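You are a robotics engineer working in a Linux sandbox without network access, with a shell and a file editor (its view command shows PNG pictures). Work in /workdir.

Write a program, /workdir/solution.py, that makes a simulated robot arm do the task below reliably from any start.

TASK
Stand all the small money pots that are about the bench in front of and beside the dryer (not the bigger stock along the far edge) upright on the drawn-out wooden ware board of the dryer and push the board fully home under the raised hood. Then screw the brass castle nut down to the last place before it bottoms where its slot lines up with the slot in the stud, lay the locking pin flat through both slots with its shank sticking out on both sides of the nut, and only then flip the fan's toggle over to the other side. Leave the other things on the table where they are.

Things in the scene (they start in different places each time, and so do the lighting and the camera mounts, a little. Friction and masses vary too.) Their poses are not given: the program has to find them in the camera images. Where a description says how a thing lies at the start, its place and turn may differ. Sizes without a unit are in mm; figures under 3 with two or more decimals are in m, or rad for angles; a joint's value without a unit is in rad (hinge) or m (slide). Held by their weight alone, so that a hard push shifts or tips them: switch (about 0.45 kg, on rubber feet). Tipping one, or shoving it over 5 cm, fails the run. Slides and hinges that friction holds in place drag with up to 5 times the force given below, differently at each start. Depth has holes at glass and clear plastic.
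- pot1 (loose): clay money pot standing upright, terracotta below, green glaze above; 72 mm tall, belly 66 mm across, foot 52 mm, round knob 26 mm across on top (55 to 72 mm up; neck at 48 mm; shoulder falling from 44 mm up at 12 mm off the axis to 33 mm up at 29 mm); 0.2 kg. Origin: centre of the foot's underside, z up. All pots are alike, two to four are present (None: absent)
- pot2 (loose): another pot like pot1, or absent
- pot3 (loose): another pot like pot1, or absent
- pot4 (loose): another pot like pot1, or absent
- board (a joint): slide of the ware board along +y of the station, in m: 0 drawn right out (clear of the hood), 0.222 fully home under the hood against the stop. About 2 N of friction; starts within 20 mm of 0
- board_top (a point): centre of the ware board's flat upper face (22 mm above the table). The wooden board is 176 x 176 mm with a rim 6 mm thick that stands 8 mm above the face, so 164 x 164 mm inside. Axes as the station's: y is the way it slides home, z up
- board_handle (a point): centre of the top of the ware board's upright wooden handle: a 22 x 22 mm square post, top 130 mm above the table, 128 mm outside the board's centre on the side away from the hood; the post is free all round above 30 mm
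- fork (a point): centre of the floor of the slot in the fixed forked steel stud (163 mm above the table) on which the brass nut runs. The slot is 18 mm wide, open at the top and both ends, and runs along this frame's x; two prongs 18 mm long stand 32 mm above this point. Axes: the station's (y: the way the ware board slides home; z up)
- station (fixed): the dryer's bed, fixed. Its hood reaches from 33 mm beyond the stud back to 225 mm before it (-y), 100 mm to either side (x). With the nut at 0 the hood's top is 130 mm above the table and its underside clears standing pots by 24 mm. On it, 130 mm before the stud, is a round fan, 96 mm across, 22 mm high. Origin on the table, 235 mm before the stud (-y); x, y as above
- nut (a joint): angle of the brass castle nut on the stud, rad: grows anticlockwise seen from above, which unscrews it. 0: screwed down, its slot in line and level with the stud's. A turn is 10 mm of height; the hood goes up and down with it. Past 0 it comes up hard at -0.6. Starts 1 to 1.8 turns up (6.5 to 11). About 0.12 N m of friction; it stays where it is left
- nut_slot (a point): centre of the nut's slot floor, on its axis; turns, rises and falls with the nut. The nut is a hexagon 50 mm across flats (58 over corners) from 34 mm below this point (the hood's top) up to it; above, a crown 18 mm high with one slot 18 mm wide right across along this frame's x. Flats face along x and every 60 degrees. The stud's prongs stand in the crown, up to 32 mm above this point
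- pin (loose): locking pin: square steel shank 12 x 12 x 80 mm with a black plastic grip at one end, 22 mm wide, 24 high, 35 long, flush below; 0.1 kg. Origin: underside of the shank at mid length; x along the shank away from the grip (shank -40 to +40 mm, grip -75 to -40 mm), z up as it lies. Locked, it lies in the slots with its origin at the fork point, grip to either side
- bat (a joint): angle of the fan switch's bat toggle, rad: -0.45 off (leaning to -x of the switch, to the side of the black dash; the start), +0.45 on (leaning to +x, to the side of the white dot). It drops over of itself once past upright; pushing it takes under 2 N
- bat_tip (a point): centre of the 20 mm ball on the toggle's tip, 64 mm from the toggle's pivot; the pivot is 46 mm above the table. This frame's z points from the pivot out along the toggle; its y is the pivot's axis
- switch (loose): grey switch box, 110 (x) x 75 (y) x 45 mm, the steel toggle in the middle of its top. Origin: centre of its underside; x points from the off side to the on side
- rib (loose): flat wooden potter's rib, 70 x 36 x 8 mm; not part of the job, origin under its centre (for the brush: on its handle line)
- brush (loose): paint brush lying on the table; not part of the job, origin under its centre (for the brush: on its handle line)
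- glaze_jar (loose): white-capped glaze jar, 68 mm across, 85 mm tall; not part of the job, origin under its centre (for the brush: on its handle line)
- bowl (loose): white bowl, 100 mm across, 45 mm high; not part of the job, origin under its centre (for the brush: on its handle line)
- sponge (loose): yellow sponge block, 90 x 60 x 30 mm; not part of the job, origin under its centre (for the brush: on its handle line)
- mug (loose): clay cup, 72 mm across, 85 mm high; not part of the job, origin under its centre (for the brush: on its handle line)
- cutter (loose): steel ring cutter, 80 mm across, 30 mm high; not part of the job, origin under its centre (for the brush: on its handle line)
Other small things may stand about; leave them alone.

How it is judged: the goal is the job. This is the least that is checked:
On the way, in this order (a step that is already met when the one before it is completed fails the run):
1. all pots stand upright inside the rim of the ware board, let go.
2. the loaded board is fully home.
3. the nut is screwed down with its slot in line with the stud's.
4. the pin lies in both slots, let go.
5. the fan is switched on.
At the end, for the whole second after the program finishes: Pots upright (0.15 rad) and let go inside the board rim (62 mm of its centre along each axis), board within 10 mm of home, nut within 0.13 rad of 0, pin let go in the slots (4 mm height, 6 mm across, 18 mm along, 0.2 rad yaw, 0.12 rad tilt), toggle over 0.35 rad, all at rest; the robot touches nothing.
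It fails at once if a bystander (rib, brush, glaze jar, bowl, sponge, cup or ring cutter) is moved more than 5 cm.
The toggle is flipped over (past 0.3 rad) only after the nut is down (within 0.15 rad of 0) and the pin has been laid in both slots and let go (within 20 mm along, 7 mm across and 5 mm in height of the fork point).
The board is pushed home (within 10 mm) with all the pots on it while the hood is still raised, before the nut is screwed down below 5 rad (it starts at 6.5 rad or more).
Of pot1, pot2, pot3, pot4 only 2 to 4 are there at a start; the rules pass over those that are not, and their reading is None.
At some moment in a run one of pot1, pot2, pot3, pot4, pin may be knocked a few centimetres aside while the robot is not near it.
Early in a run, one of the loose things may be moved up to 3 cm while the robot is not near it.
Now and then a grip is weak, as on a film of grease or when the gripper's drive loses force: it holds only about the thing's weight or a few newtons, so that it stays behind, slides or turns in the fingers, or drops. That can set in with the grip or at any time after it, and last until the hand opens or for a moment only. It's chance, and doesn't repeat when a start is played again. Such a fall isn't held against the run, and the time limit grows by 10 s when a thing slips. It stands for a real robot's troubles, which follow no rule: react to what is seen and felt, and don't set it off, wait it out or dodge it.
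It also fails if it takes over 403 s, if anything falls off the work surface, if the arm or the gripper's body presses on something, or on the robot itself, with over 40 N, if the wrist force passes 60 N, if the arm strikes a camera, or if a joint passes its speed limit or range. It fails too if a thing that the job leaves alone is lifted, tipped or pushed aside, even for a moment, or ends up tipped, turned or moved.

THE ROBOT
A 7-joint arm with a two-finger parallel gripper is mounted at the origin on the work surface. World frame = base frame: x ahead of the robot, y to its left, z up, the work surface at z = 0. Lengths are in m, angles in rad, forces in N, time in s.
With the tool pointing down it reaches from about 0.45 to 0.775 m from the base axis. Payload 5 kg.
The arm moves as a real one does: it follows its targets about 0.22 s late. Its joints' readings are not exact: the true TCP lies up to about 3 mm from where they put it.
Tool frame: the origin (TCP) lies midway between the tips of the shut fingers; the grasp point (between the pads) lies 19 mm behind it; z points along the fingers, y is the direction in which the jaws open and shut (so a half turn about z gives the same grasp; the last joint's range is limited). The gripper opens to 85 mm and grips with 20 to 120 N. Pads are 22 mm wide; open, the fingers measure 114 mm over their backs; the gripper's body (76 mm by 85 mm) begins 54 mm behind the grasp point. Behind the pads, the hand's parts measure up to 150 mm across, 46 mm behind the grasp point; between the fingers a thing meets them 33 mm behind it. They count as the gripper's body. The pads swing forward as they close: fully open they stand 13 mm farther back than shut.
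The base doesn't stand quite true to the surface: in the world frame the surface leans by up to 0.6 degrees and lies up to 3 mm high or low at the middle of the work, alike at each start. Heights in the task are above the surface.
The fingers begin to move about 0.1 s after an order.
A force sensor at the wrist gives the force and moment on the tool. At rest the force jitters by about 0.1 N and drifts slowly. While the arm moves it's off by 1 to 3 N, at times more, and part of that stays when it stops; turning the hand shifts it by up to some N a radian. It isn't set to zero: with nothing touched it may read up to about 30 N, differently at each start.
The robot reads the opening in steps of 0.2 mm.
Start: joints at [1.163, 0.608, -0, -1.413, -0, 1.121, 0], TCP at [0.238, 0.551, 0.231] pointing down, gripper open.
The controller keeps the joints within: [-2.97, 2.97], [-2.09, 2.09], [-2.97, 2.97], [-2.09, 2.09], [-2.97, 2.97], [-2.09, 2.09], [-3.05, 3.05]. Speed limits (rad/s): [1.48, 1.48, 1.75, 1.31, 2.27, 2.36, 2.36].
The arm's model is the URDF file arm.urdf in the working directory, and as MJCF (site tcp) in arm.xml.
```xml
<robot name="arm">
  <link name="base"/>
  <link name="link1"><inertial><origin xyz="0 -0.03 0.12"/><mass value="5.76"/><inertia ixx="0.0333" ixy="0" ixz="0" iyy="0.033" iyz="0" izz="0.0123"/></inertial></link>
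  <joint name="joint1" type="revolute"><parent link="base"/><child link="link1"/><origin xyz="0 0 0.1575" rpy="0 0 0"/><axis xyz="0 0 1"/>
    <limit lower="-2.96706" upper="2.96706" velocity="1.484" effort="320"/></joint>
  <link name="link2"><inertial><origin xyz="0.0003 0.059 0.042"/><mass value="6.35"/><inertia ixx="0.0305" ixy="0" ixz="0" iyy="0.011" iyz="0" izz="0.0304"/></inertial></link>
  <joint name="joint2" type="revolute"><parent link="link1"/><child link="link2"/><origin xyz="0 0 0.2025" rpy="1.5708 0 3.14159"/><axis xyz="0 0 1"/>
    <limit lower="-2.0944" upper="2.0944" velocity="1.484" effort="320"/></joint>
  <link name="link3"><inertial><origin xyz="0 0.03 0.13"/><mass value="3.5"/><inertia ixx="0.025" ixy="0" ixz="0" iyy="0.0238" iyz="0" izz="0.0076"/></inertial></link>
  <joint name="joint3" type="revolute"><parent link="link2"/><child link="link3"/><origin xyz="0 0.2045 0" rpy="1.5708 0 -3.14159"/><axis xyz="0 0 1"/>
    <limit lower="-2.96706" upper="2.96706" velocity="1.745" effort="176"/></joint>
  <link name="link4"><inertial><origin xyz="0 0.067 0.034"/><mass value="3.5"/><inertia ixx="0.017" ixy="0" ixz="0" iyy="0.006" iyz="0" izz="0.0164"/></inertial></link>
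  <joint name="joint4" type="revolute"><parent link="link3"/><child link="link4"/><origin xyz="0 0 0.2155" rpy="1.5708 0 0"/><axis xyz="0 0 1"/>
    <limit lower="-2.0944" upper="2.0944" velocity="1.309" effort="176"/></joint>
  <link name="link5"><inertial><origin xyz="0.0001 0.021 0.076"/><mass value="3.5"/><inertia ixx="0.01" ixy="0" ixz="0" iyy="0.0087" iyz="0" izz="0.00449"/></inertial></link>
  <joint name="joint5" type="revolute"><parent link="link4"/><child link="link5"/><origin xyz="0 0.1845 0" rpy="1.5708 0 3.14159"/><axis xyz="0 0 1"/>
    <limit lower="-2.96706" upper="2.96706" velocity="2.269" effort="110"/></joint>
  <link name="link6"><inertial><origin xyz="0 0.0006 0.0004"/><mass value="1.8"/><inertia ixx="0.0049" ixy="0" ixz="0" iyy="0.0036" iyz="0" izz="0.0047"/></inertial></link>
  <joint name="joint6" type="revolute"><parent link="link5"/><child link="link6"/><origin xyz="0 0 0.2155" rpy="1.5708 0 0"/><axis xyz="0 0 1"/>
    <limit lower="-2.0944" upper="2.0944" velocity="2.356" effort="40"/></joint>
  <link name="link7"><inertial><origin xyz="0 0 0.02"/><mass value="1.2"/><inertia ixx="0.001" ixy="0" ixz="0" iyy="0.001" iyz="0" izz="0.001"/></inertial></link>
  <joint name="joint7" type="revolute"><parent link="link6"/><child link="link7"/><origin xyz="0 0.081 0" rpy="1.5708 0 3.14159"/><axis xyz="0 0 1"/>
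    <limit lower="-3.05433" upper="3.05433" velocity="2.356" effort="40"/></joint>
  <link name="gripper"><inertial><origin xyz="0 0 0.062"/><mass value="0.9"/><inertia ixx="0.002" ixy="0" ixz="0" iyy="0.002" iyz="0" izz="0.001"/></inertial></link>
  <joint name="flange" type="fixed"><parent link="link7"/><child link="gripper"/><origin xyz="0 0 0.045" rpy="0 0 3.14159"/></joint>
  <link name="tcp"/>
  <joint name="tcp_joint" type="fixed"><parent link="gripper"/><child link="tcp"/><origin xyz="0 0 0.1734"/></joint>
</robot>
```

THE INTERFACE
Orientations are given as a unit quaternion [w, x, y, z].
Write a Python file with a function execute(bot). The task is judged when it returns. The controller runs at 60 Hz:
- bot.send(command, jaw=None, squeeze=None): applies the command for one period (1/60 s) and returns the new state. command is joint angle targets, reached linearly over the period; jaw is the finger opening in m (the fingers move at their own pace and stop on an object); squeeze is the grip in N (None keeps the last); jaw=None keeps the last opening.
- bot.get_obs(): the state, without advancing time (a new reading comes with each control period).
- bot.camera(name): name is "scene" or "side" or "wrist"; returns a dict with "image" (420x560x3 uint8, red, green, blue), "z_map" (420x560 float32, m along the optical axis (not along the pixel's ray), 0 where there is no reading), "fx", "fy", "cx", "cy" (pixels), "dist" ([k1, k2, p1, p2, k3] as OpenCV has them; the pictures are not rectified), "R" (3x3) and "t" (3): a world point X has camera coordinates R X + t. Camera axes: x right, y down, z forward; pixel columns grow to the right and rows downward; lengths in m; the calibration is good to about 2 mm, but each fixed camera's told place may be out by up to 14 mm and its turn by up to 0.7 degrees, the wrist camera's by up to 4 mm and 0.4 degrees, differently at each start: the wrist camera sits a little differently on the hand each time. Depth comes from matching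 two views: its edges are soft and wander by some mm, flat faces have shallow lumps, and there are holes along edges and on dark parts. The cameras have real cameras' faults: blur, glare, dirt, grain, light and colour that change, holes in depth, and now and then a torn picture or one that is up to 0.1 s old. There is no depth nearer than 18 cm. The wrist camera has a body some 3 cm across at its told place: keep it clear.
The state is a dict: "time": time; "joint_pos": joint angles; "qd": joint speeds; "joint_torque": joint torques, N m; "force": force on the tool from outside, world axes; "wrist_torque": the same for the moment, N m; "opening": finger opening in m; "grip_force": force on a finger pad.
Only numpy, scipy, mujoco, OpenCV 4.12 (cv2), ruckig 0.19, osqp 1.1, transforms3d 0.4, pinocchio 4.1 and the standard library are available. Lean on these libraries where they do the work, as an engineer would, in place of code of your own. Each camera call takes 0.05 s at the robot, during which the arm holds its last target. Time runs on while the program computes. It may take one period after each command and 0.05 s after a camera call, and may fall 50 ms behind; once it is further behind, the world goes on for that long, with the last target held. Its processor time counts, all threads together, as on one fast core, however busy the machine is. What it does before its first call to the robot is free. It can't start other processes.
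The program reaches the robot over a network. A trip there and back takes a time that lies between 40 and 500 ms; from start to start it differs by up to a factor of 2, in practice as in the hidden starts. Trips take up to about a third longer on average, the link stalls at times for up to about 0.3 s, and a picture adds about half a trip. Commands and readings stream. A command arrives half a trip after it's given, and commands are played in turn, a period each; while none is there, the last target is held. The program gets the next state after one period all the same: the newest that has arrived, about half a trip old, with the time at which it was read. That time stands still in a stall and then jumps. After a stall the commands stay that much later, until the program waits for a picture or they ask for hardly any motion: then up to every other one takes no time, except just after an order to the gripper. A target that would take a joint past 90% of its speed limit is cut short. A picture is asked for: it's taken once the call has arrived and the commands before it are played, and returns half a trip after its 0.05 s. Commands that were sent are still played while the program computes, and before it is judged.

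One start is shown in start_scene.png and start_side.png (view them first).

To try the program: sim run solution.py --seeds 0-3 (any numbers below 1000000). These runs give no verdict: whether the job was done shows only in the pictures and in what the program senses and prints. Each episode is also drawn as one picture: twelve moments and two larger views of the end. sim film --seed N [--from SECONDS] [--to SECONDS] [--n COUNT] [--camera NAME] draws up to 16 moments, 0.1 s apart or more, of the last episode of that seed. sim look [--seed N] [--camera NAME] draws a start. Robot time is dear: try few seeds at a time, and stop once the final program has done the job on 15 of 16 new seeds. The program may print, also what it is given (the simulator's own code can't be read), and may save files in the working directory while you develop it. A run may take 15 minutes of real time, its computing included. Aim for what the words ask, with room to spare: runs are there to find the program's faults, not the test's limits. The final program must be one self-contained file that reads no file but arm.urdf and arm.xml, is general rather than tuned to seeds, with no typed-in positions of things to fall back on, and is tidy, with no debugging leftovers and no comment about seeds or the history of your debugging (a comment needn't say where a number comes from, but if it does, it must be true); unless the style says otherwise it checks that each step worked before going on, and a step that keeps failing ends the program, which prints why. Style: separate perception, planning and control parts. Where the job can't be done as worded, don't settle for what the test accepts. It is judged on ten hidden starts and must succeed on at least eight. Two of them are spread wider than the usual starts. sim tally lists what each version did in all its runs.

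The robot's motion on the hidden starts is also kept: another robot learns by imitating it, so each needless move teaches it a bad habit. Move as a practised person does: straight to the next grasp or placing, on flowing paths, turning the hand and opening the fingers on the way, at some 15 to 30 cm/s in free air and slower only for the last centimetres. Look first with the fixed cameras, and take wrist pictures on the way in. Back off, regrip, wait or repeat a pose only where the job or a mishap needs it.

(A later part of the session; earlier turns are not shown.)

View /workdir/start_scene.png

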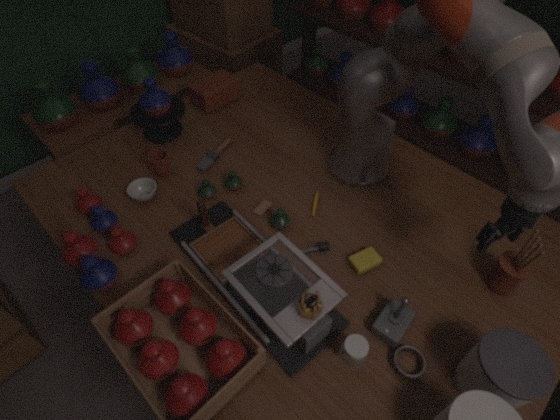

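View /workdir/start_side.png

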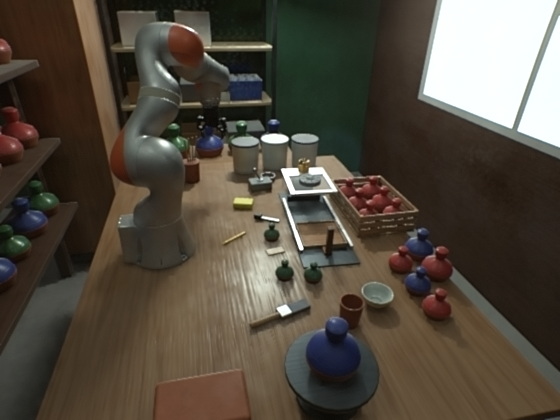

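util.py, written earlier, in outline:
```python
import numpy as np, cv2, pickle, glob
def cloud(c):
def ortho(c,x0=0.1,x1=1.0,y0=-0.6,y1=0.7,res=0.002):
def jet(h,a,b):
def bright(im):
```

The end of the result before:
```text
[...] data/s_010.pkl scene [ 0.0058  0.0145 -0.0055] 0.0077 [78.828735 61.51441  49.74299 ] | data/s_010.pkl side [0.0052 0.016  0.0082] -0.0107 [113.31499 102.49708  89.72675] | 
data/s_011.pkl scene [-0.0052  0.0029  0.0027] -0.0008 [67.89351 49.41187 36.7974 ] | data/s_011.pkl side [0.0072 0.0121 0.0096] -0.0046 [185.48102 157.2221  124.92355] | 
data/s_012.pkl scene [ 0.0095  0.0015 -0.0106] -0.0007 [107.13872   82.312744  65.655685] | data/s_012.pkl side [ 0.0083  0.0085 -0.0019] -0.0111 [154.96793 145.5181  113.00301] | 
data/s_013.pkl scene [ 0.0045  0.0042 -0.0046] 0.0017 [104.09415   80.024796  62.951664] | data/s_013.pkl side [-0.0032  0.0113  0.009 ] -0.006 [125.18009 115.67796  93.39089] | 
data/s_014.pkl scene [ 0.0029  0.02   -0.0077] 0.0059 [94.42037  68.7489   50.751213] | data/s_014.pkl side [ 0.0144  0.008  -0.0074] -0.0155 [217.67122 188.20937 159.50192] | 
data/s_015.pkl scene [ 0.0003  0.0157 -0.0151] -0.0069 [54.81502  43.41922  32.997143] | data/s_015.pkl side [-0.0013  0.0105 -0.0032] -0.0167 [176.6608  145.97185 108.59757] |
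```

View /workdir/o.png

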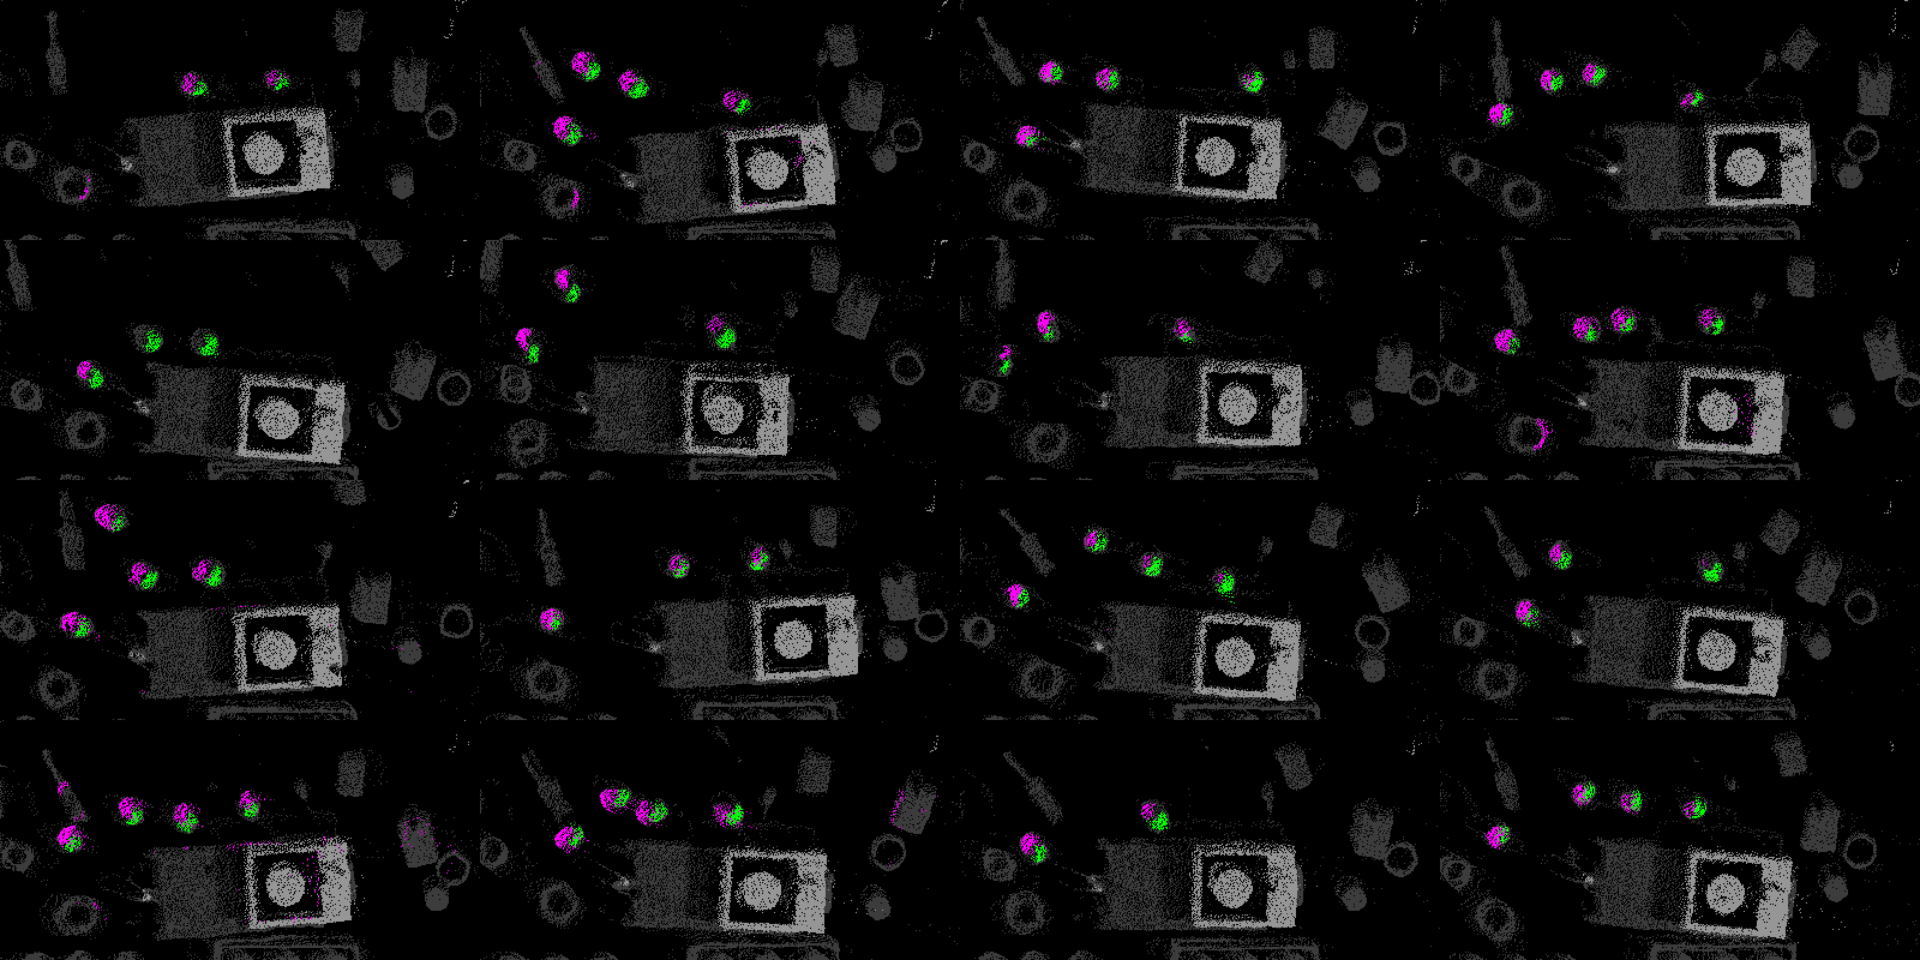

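```bash
cd /workdir; cat > core0.py <<'E'
import numpy as np, mujoco, cv2
from scipy.spatial.transform import Rotation
from scipy.interpolate import CubicSpline
from ruckig import Ruckig, InputParameter, Trajectory
DT=1/60
class Kin:
    def __init__(s):
        s.m=mujoco.MjModel.from_xml_path('arm.xml'); s.d=mujoco.MjData(s.m); s.J=np.zeros((6,7))
    def fk(s,q):
        s.d.qpos[:]=q; mujoco.mj_kinematics(s.m,s.d); return s.d.site_xpos[0].copy(), s.d.site_xmat[0].reshape(3,3).copy()
    def ik(s,pose,q):
        q=np.array(q,float); R=rot(pose); F=[0,1,3,4,5,6]
        for _ in range(30):
            p,Rc=s.fk(q); e=np.r_[pose[:3]-p,Rotation.from_matrix(R@Rc.T).as_rotvec()]
            if abs(e).max()<2e-5: break
            mujoco.mj_comPos(s.m,s.d); mujoco.mj_jacSite(s.m,s.d,s.J[:3],s.J[3:],0)
            q[F]+=np.clip(np.linalg.solve(s.J[:,F],e),-.4,.4)
        return q
def rot(p):
    return Rotation.from_euler('ZYX',[p[3],p[4],np.pi]).as_matrix()
class Arm:
    def __init__(s,bot):
        s.k=Kin(); s.bot=bot; s.obs=bot.get_obs(); s.q=np.array(s.obs['joint_pos']); s.q[2]=0
        p,R=s.k.fk(s.q); s.pose=np.r_[p,np.arctan2(R[1,0],R[0,0]),0]; s.log=[]
    def send(s,q,jaw=None,sq=None):
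        s.q=q; s.obs=s.bot.send(q,jaw,sq); s.log.append((q.copy(),s.obs)); return s.obs
    def hold(s,t,jaw=None,sq=None):
        for _ in range(int(t*60)): s.send(s.q,jaw,sq)
    def go(s,pose,v=0.25,jaw=None,w=1.5):
        pose=np.array(pose,float); n=30; P=np.linspace(s.pose,pose,n); Q=[s.q]
        for p in P[1:]: Q.append(s.k.ik(p,Q[-1]))
        Q=np.array(Q); assert abs(Q[:,3]).max()<2.085 and abs(Q[:,6]).max()<3.04,(pose,Q[-1])
        T=max(np.linalg.norm(pose[:3]-s.pose[:3])/v,abs(np.diff(Q,axis=0)*(n-1)/np.array([1,1,1,.9,1.5,1.5,w])).max(),1e-3)
        i=InputParameter(1); i.current_position=[0];i.target_position=[T];i.max_velocity=[1];i.max_acceleration=[3];i.max_jerk=[20]
        tr=Trajectory(1); Ruckig(1).calculate(i,tr); sp=CubicSpline(np.linspace(0,T,n),Q)
        for t in np.arange(DT,tr.duration+DT,DT): s.send(sp(tr.at_time(min(t,tr.duration))[0][0]),jaw)
        s.pose=pose
E
cat > survey.py <<'E'
import sys; sys.path.insert(0,'/workdir')
from core0 import *
import pickle,time
from util import level
def execute(bot):
    a=Arm(bot); pics=[]
    c=bot.camera('scene'); pics.append(('scene',c,a.q.copy()))
    P,ok,_,_=level(c); Q=P[ok&(P[...,2]>0.185)&(P[...,2]<0.23)&(P[...,0]>0.5)&(P[...,0]<.75)&(abs(P[...,1]-.2)<.18)]
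    nx,ny=np.median(Q[:,:2],0); print(nx,ny)
    def shot(name):
        a.hold(0.5); pics.append((name,bot.camera('wrist'),a.q.copy()))
    a.go([0.45,0.40,0.25,0.6,0]); shot('switch')
    a.go([0.40,0.25,0.20,0,-0.2*-1]); shot('pin')
    a.go([0.41,0.25,0.30,0,0.1])
    a.go([nx,ny,0.30,0,0]); shot('nut30')
    a.go([nx,ny,0.255,0,0]); shot('nut25')
    a.go([nx,ny,0.255,1.57,0]); shot('nut25b')
    a.go([nx,ny,0.255,3.14,0],jaw=0.0); shot('nut25c')
    a.go([nx,ny-0.35,0.27,0,0],jaw=0.022); shot('board')
    a.go([nx,ny-0.35,0.17,0,0],jaw=0.05); shot('board2')
    a.go([0.43,-0.1,0.16,0,0.05],jaw=0.085); shot('pot')
    f='data/v_%d.pkl'%(time.time_ns()%10**12)
    pickle.dump((pics,a.log),open(f,'wb')); print(f)
E
python3 -c "
from core0 import *
k=Kin();q=np.array([1.163, 0.608, -0, -1.413, -0, 1.121, 0])
print(k.ik(np.array([.238,.551,.231,1.5,0]),q),k.ik(np.array([.238,.551,.231,1.163,0.2]),q),rot([0,0,0,0,0.2]))"
sim run survey.py --seeds 0-1
```

```text
[ 1.16306242e+00  6.08601311e-01  0.00000000e+00 -1.41275134e+00
 -2.08888578e-06  1.12023734e+00 -3.36934260e-01] [ 1.16305800e+00  7.49459317e-01  0.00000000e+00 -1.18705588e+00
  1.09380990e-05  1.40507480e+00  5.77924672e-05] [[ 9.80066578e-01  2.43299760e-17 -1.98669331e-01]
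 [ 1.54074396e-33 -1.00000000e+00 -1.22464680e-16]
 [-1.98669331e-01  1.20023540e-16 -9.80066578e-01]]
seed 0: ran (21.32 s)
  peaks (forces smoothed over 0.04 s; joint_speed as a share of its limit): {'wrist_N': 1.28, 'joint_speed': 0.63}
  printed:
    0.5775420765313042 0.18800806690639965
    data/v_710754101288.pkl
seed 1: ran (21.63 s)
  peaks (forces smoothed over 0.04 s; joint_speed as a share of its limit): {'wrist_N': 1.27, 'joint_speed': 0.63}
  printed:
    0.6132417269867536 0.2533788516142696
    data/v_710950756734.pkl
seed 0 drawn, picture: /workdir/pics/film_20_0.png
seed 1 drawn, picture: /workdir/pics/film_20_1.png
2 run
```

```bash
cd /workdir; mv data/v_710754101288.pkl data/v0.pkl; mv data/v_710950756734.pkl data/v1.pkl; cat > v3.py <<'E'
from util import *
import sys
pics,log=pickle.load(open(sys.argv[1],'rb'))
ims=[];hs=[]
for n,c,q in pics[1:]:
    P,ok=cloud(c);z=P[...,2].copy();z[~ok]=-1
    ims.append(c['image'][...,::-1]); hs.append(jet(z,0.12,0.22) if 'nut' in n else jet(z,-0.01,0.14))
for nm,a in(('o.png',ims),('o2.png',hs)): cv2.imwrite(nm,np.vstack([np.hstack(a[i:i+3]) for i in(0,3,6)]))
E
python3 v3.py data/v0.pkl
```

View /workdir/o.png

View /workdir/o2.png

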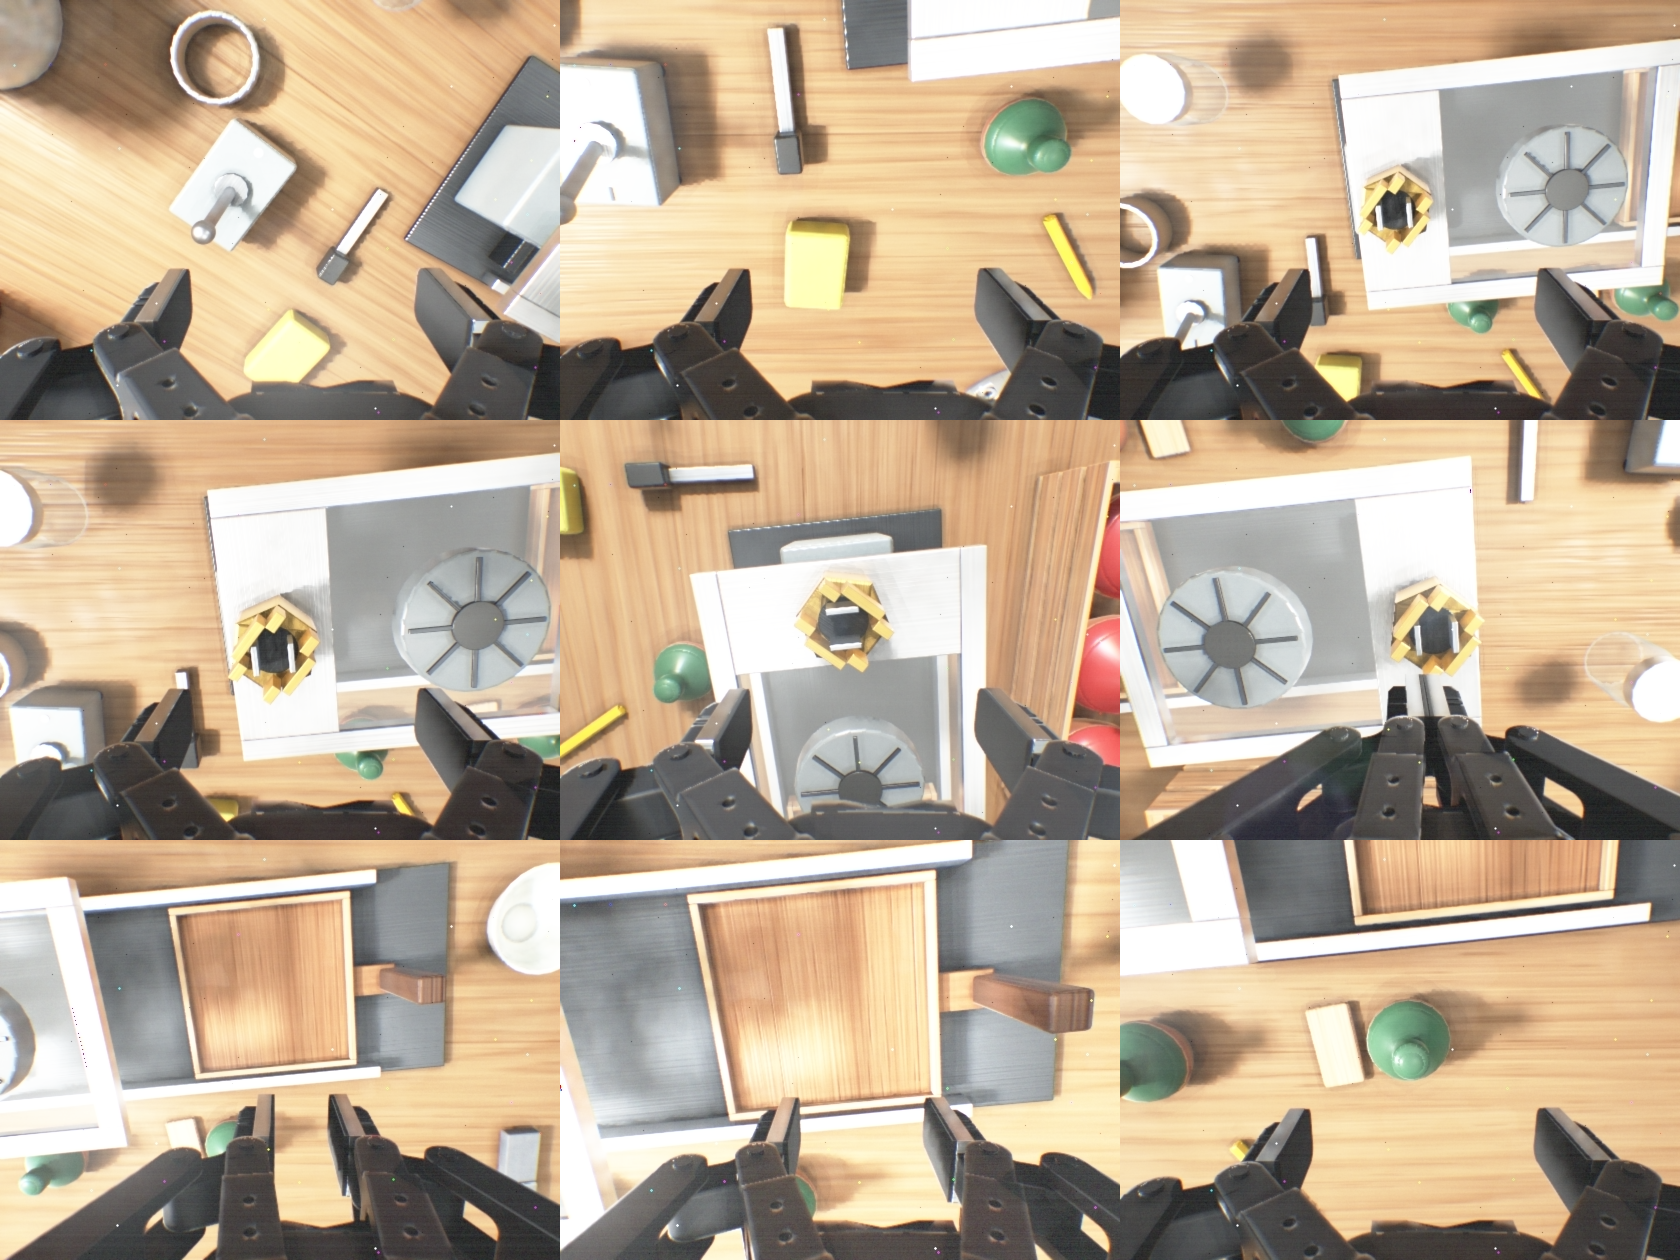

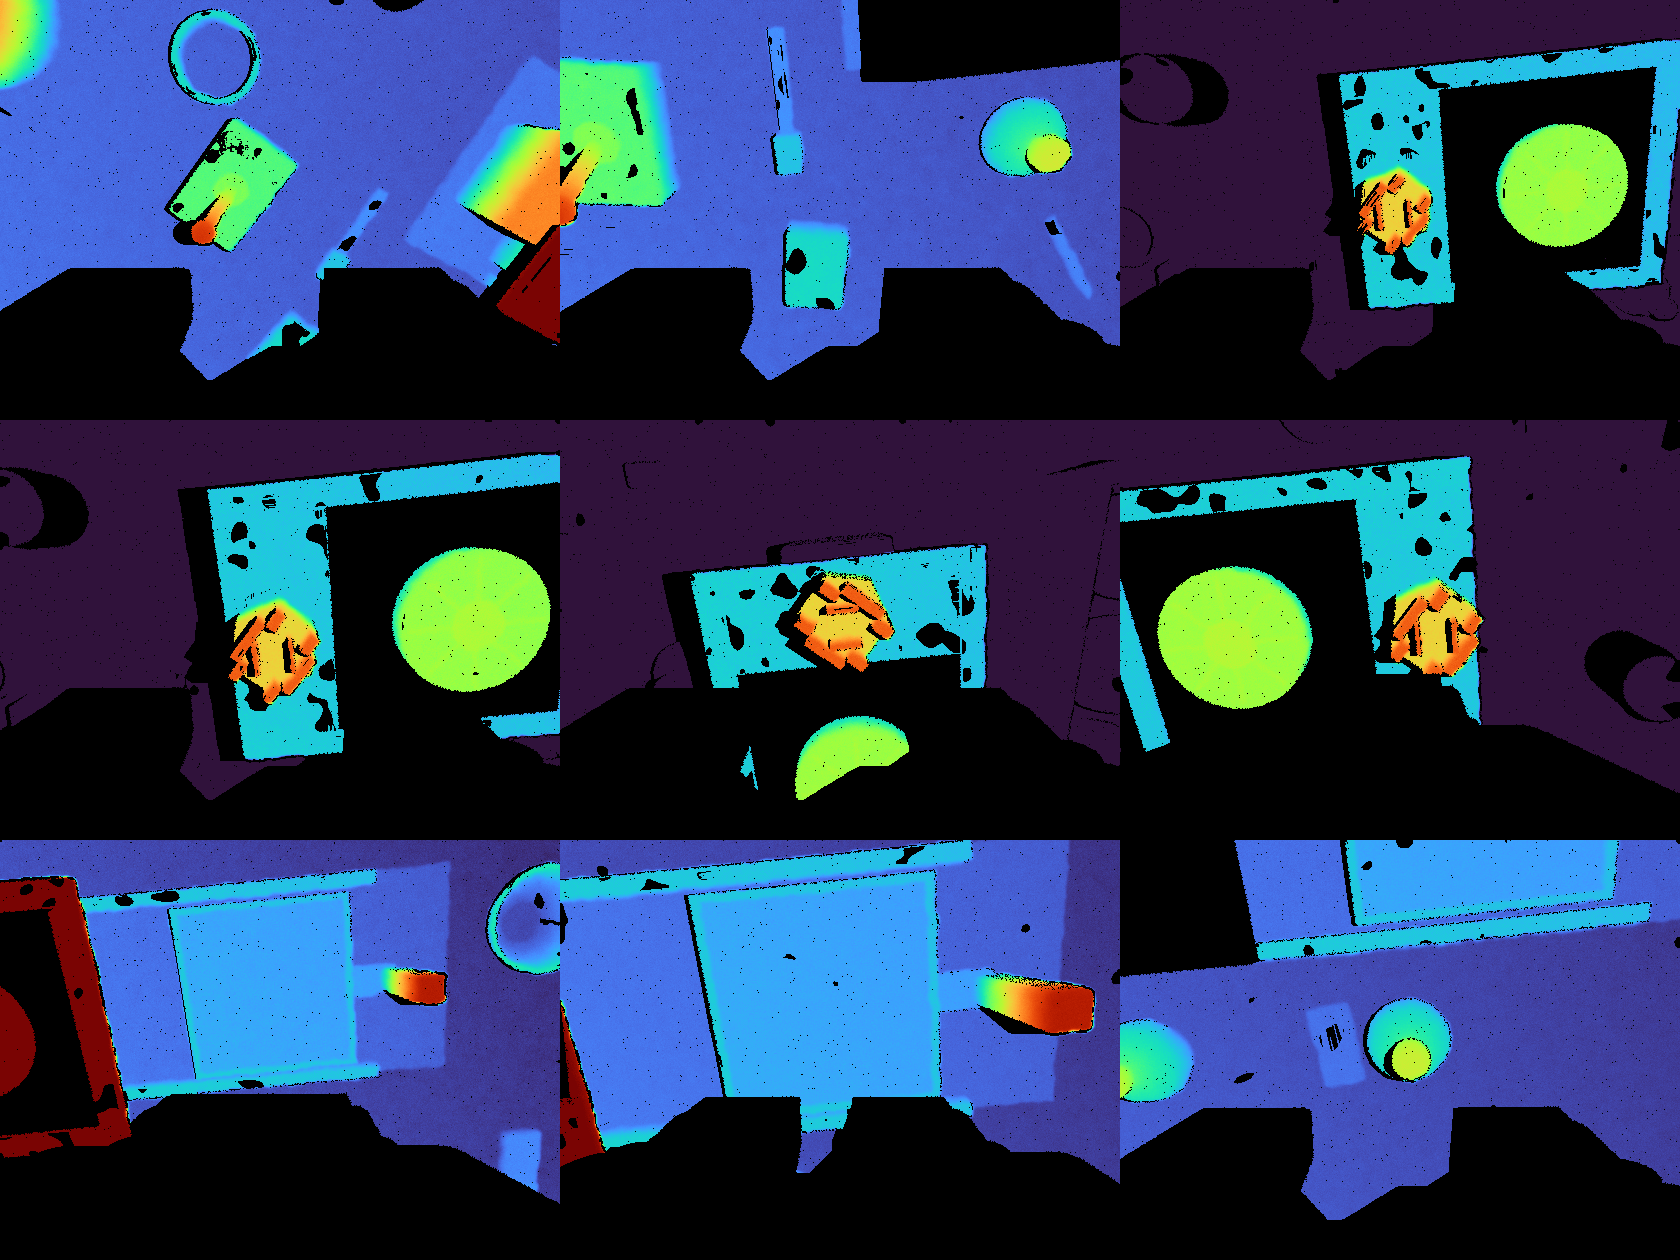

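```bash
cd /workdir; cat > v4.py <<'E'
from util import *
from core0 import *
rows=[]
for f,(nx,ny) in(('v0',(.5775,.188)),('v1',(.613,.253))):
    pics,log=pickle.load(open('data/%s.pkl'%f,'rb'))
    r1=[];r2=[]
    for n,c,q in pics[3:7]:
        P,ok=cloud(c);d=np.hypot(P[...,0]-nx,P[...,1]-ny);z=P[...,2]
        m=ok&(d<0.03)&(z>0.16);cen=P[m].mean(0)
        hood=np.median(z[ok&(d<.07)&(d>.045)&(z>.12)&(z<.16)]); tb=ok&(abs(z)<0.012)
        A=np.c_[P[tb][:,:2]-[nx,ny],np.ones(tb.sum())];w=np.ones(len(A),bool)
        for t in(.005,.002,.002): k=np.linalg.lstsq(A[w],z[tb][w],rcond=None)[0];w=abs(A@k-z[tb])<t
        fan=np.median(z[ok&(z>hood+.015)&(z<hood+.03)&(d>.07)])
        cen_=ok&(np.hypot(P[...,0]-cen[0],P[...,1]-cen[1])<.006)
        print(f,n,cen.round(4),'hood',round(hood,4),'fan',round(fan-hood,4),'stud floor',np.median(z[cen_]).round(4),'table',k.round(4),(A@k-z[tb])[w].std().round(5))
        print(np.histogram((z[m]-hood)*1000,np.arange(14,62,2))[0])
        u=c['R']@cen+c['t'];u=(int(u[0]/u[2]*c['fx']+c['cx']),int(u[1]/u[2]*c['fy']+c['cy']))
        sl=np.s_[u[1]-65:u[1]+65,u[0]-65:u[0]+65];z=z.copy();z[~ok]=-1
        r1.append(cv2.resize(c['image'][sl][...,::-1],(450,450),interpolation=cv2.INTER_CUBIC));r2.append(cv2.resize(jet(z,hood+.01,hood+.06)[sl],(450,450),interpolation=0))
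    rows+=[np.hstack(r1),np.hstack(r2)]
cv2.imwrite('o.png',np.vstack(rows))
k=Kin()
for i in range(20,130,3):
    q,o=log[i];print(i,round(o['time'],3),(k.fk(q)[0]*1000).round(1),(k.fk(o['joint_pos'])[0]*1000).round(1),o['force'].round(1),o['wrist_torque'].round(2))
print([(round(o['time'],2),round(o['opening']*1000,1)) for q,o in log if 0.001<o['opening']<.084][:60:2])
E
python3 v4.py
```

View /workdir/o.png

```text
v0 nut30 [0.5742 0.1958 0.1875] hood 0.1476 fan 0.021 stud floor 0.1827 table [-0.0074  0.0107  0.0038] 0.00084
[ 28  27  27  25  31  23  33  50  42 241 911 167  94  82  84  78 111 170
 439 292   0   0   0]
v0 nut25 [0.5747 0.1959 0.188 ] hood 0.1477 fan 0.0209 stud floor 0.1826 table [-0.0075  0.0107  0.0039] 0.0008
[  41   39   43   40   39   40   48   56   56  413 1234  211  106  115
  108  124  142  208  665  562    4    0    0]
v0 nut25b [0.5731 0.195  0.191 ] hood 0.1476 fan 0.0215 stud floor 0.1825 table [-0.0119  0.0039  0.004 ] 0.00081
[   7    5    5   11    8    7   11    9   22  306 1122  194  148  141
  135  178  173  243  875  776    1    0    0]
v0 nut25c [0.5729 0.1962 0.1893] hood 0.1479 fan 0.022 stud floor 0.1825 table [-0.0062 -0.0008  0.0039] 0.0008
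[  17   19   14   23   13   19   18   20   34  616 1171  181  108  106
  113  135  173  257  919  423    1    0    0]
v1 nut30 [0.6083 0.2599 0.1897] hood 0.1498 fan 0.0215 stud floor 0.1846 table [-0.0073  0.0061  0.0037] 0.00084
[  21   16   25   16   23   22   30   27   53  305 1096  180  112  109
   85  114  136  251  456  262    1    0    0]
v1 nut25 [0.6085 0.2598 0.1901] hood 0.1498 fan 0.0216 stud floor 0.1846 table [-0.0077  0.0061  0.0038] 0.00081
[  42   32   41   31   47   39   47   43   70  327 1373  248  145  142
  152  169  206  355  616  543    4    0    0]
v1 nut25b [0.6058 0.2563 0.1916] hood 0.1498 fan 0.0216 stud floor 0.1848 table [-0.0072  0.0018  0.0039] 0.00081
[  15    5   20   11   14   12   15   17   25  302 1414  274  178  152
  191  192  244  395  648  607    2    0    0]
v1 nut25c [0.607  0.2535 0.1925] hood 0.1501 fan 0.0217 stud floor 0.1847 table [-0.0058  0.0034  0.0037] 0.0008
[   2    2    1    4    8    6    7   10   28  618 1374  163  140  100
  128  133  191  392  962  602    1    0    0]
20 0.55 [261.6 534.  233.4] [238.2 550.6 231.3] [  1.5 -10.   -4.3] [-0.11  0.06 -0.13]
23 0.608 [270.5 527.6 234.2] [238.8 550.2 231.4] [ 1.1 -9.7 -5.3] [-0.1   0.07 -0.14]
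26 0.658 [280.3 520.7 235. ] [240.1 549.3 231.5] [ 1.2 -9.8 -5.3] [-0.09  0.09 -0.14]
29 0.708 [290.4 513.5 235.9] [242.2 547.7 231.7] [ 0.8 -9.7 -5.9] [-0.08  0.1  -0.14]
32 0.758 [300.6 506.2 236.8] [245.5 545.5 232. ] [ 0.5 -9.  -6.1] [-0.08  0.1  -0.13]
35 0.808 [310.8 499.  237.7] [249.9 542.4 232.4] [ 0.7 -9.8 -4.6] [-0.07  0.11 -0.14]
38 0.858 [320.9 491.8 238.6] [255.5 538.5 232.8] [ 0.2 -9.7 -5.7] [-0.09  0.09 -0.14]
41 0.908 [331.1 484.6 239.5] [262.1 533.9 233.4] [ 0.5 -8.8 -5.8] [-0.07  0.08 -0.14]
44 0.958 [341.2 477.3 240.4] [269.6 528.7 234.1] [ 2.  -9.9 -5.6] [-0.09  0.09 -0.15]
47 1.008 [351.4 470.1 241.3] [277.9 523.  234.8] [  0.5 -10.6  -4.1] [-0.09  0.08 -0.15]
50 1.058 [361.6 462.9 242.2] [286.8 516.9 235.6] [ -0.1 -10.8  -3.9] [-0.09  0.06 -0.15]
53 1.108 [371.7 455.7 243.1] [296.1 510.3 236.4] [ 0.2 -9.8 -5.4] [-0.1   0.07 -0.14]
56 1.158 [381.9 448.4 244. ] [305.6 503.6 237.3] [ -0.  -11.1  -6.5] [-0.1   0.06 -0.15]
59 1.208 [392.1 441.2 244.9] [315.4 496.8 238.1] [  1.7 -10.   -6.3] [-0.09  0.06 -0.16]
62 1.258 [402.2 434.  245.8] [325.3 489.8 239. ] [ 1.4 -9.3 -5.1] [-0.09  0.07 -0.15]
65 1.308 [412.3 426.8 246.7] [335.3 482.8 239.9] [ 0.8 -9.9 -3.1] [-0.1   0.06 -0.16]
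68 1.358 [421.7 420.1 247.5] [345.3 475.7 240.7] [  2.3 -10.4  -4.2] [-0.09  0.07 -0.15]
71 1.4 [430.1 414.1 248.2] [353.7 469.7 241.5] [ 2.3 -9.8 -5.3] [-0.09  0.06 -0.16]
74 1.458 [437.  409.2 248.9] [365.5 461.4 242.5] [ 2.4 -8.9 -5.9] [-0.09  0.07 -0.16]
77 1.508 [442.4 405.4 249.3] [375.6 454.2 243.4] [  1.2 -10.1  -4.4] [-0.09  0.07 -0.16]
80 1.558 [446.3 402.7 249.7] [385.7 447.  244.3] [  0.9 -10.3  -4.7] [-0.09  0.06 -0.16]
83 1.608 [448.6 401.  249.9] [395.6 440.  245.2] [ 0.5 -8.1 -6.3] [-0.1   0.05 -0.17]
86 1.658 [449.7 400.2 250. ] [405.1 433.2 246. ] [ 1.3 -9.1 -5.7] [-0.1   0.04 -0.17]
89 1.708 [450. 400. 250.] [414.  426.8 246.8] [  1.3 -11.4  -5.6] [-0.11  0.02 -0.16]
92 1.758 [450. 400. 250.] [422.  420.9 247.5] [  1.2 -11.3  -4.8] [-0.12  0.02 -0.17]
95 1.808 [450. 400. 250.] [428.9 415.9 248.1] [  1.8 -10.   -3.7] [-0.12  0.02 -0.17]
98 1.858 [450. 400. 250.] [434.6 411.6 248.6] [  2.3 -10.6  -2.5] [-0.12  0.01 -0.17]
101 1.9 [450. 400. 250.] [438.4 408.8 248.9] [  2.7 -10.8  -3.8] [-0.12  0.01 -0.17]
104 1.958 [450. 400. 250.] [442.4 405.8 249.3] [  2.2 -11.1  -4.9] [-0.11  0.03 -0.17]
107 2.008 [450. 400. 250.] [444.8 404.  249.5] [  2.1 -11.1  -5.2] [-0.1   0.04 -0.18]
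110 2.05 [450. 400. 250.] [446.2 402.9 249.6] [  1.7 -10.5  -4.5] [-0.1   0.05 -0.18]
113 2.1 [450. 400. 250.] [447.4 402.  249.8] [  1.7 -10.6  -4.6] [-0.09  0.06 -0.17]
116 2.158 [450. 400. 250.] [448.4 401.2 249.8] [  1.7 -10.6  -5.2] [-0.09  0.07 -0.18]
119 2.208 [450. 400. 250.] [448.9 400.8 249.9] [  1.7 -10.3  -5.1] [-0.09  0.06 -0.18]
122 2.533 [450. 400. 250.] [449.9 400.1 250. ] [  1.3 -10.2  -4.8] [-0.08  0.07 -0.18]
125 2.592 [449.9 399.8 249.9] [450. 400. 250.] [  1.3 -10.2  -5. ] [-0.07  0.08 -0.17]
128 2.642 [449.6 398.8 249.6] [450. 400. 250.] [  1.3 -10.2  -4.8] [-0.08  0.08 -0.17]
[(11.47, 84.0), (11.51, 79.8), (11.54, 75.5), (11.57, 70.9), (11.61, 66.2), (11.64, 61.4), (11.68, 56.6), (11.71, 51.6), (11.74, 46.5), (11.77, 42.7), (11.81, 36.2), (11.84, 30.9), (11.88, 25.6), (11.91, 20.3), (11.94, 14.9), (11.97, 9.6), (12.01, 4.6), (13.79, 1.3), (13.82, 6.0), (13.86, 10.8), (13.89, 15.8), (13.93, 20.6), (13.96, 21.9), (13.99, 21.9), (14.03, 22.1), (14.06, 22.1), (14.09, 22.1), (14.12, 22.1), (14.16, 22.1), (14.19, 22.1)]
```

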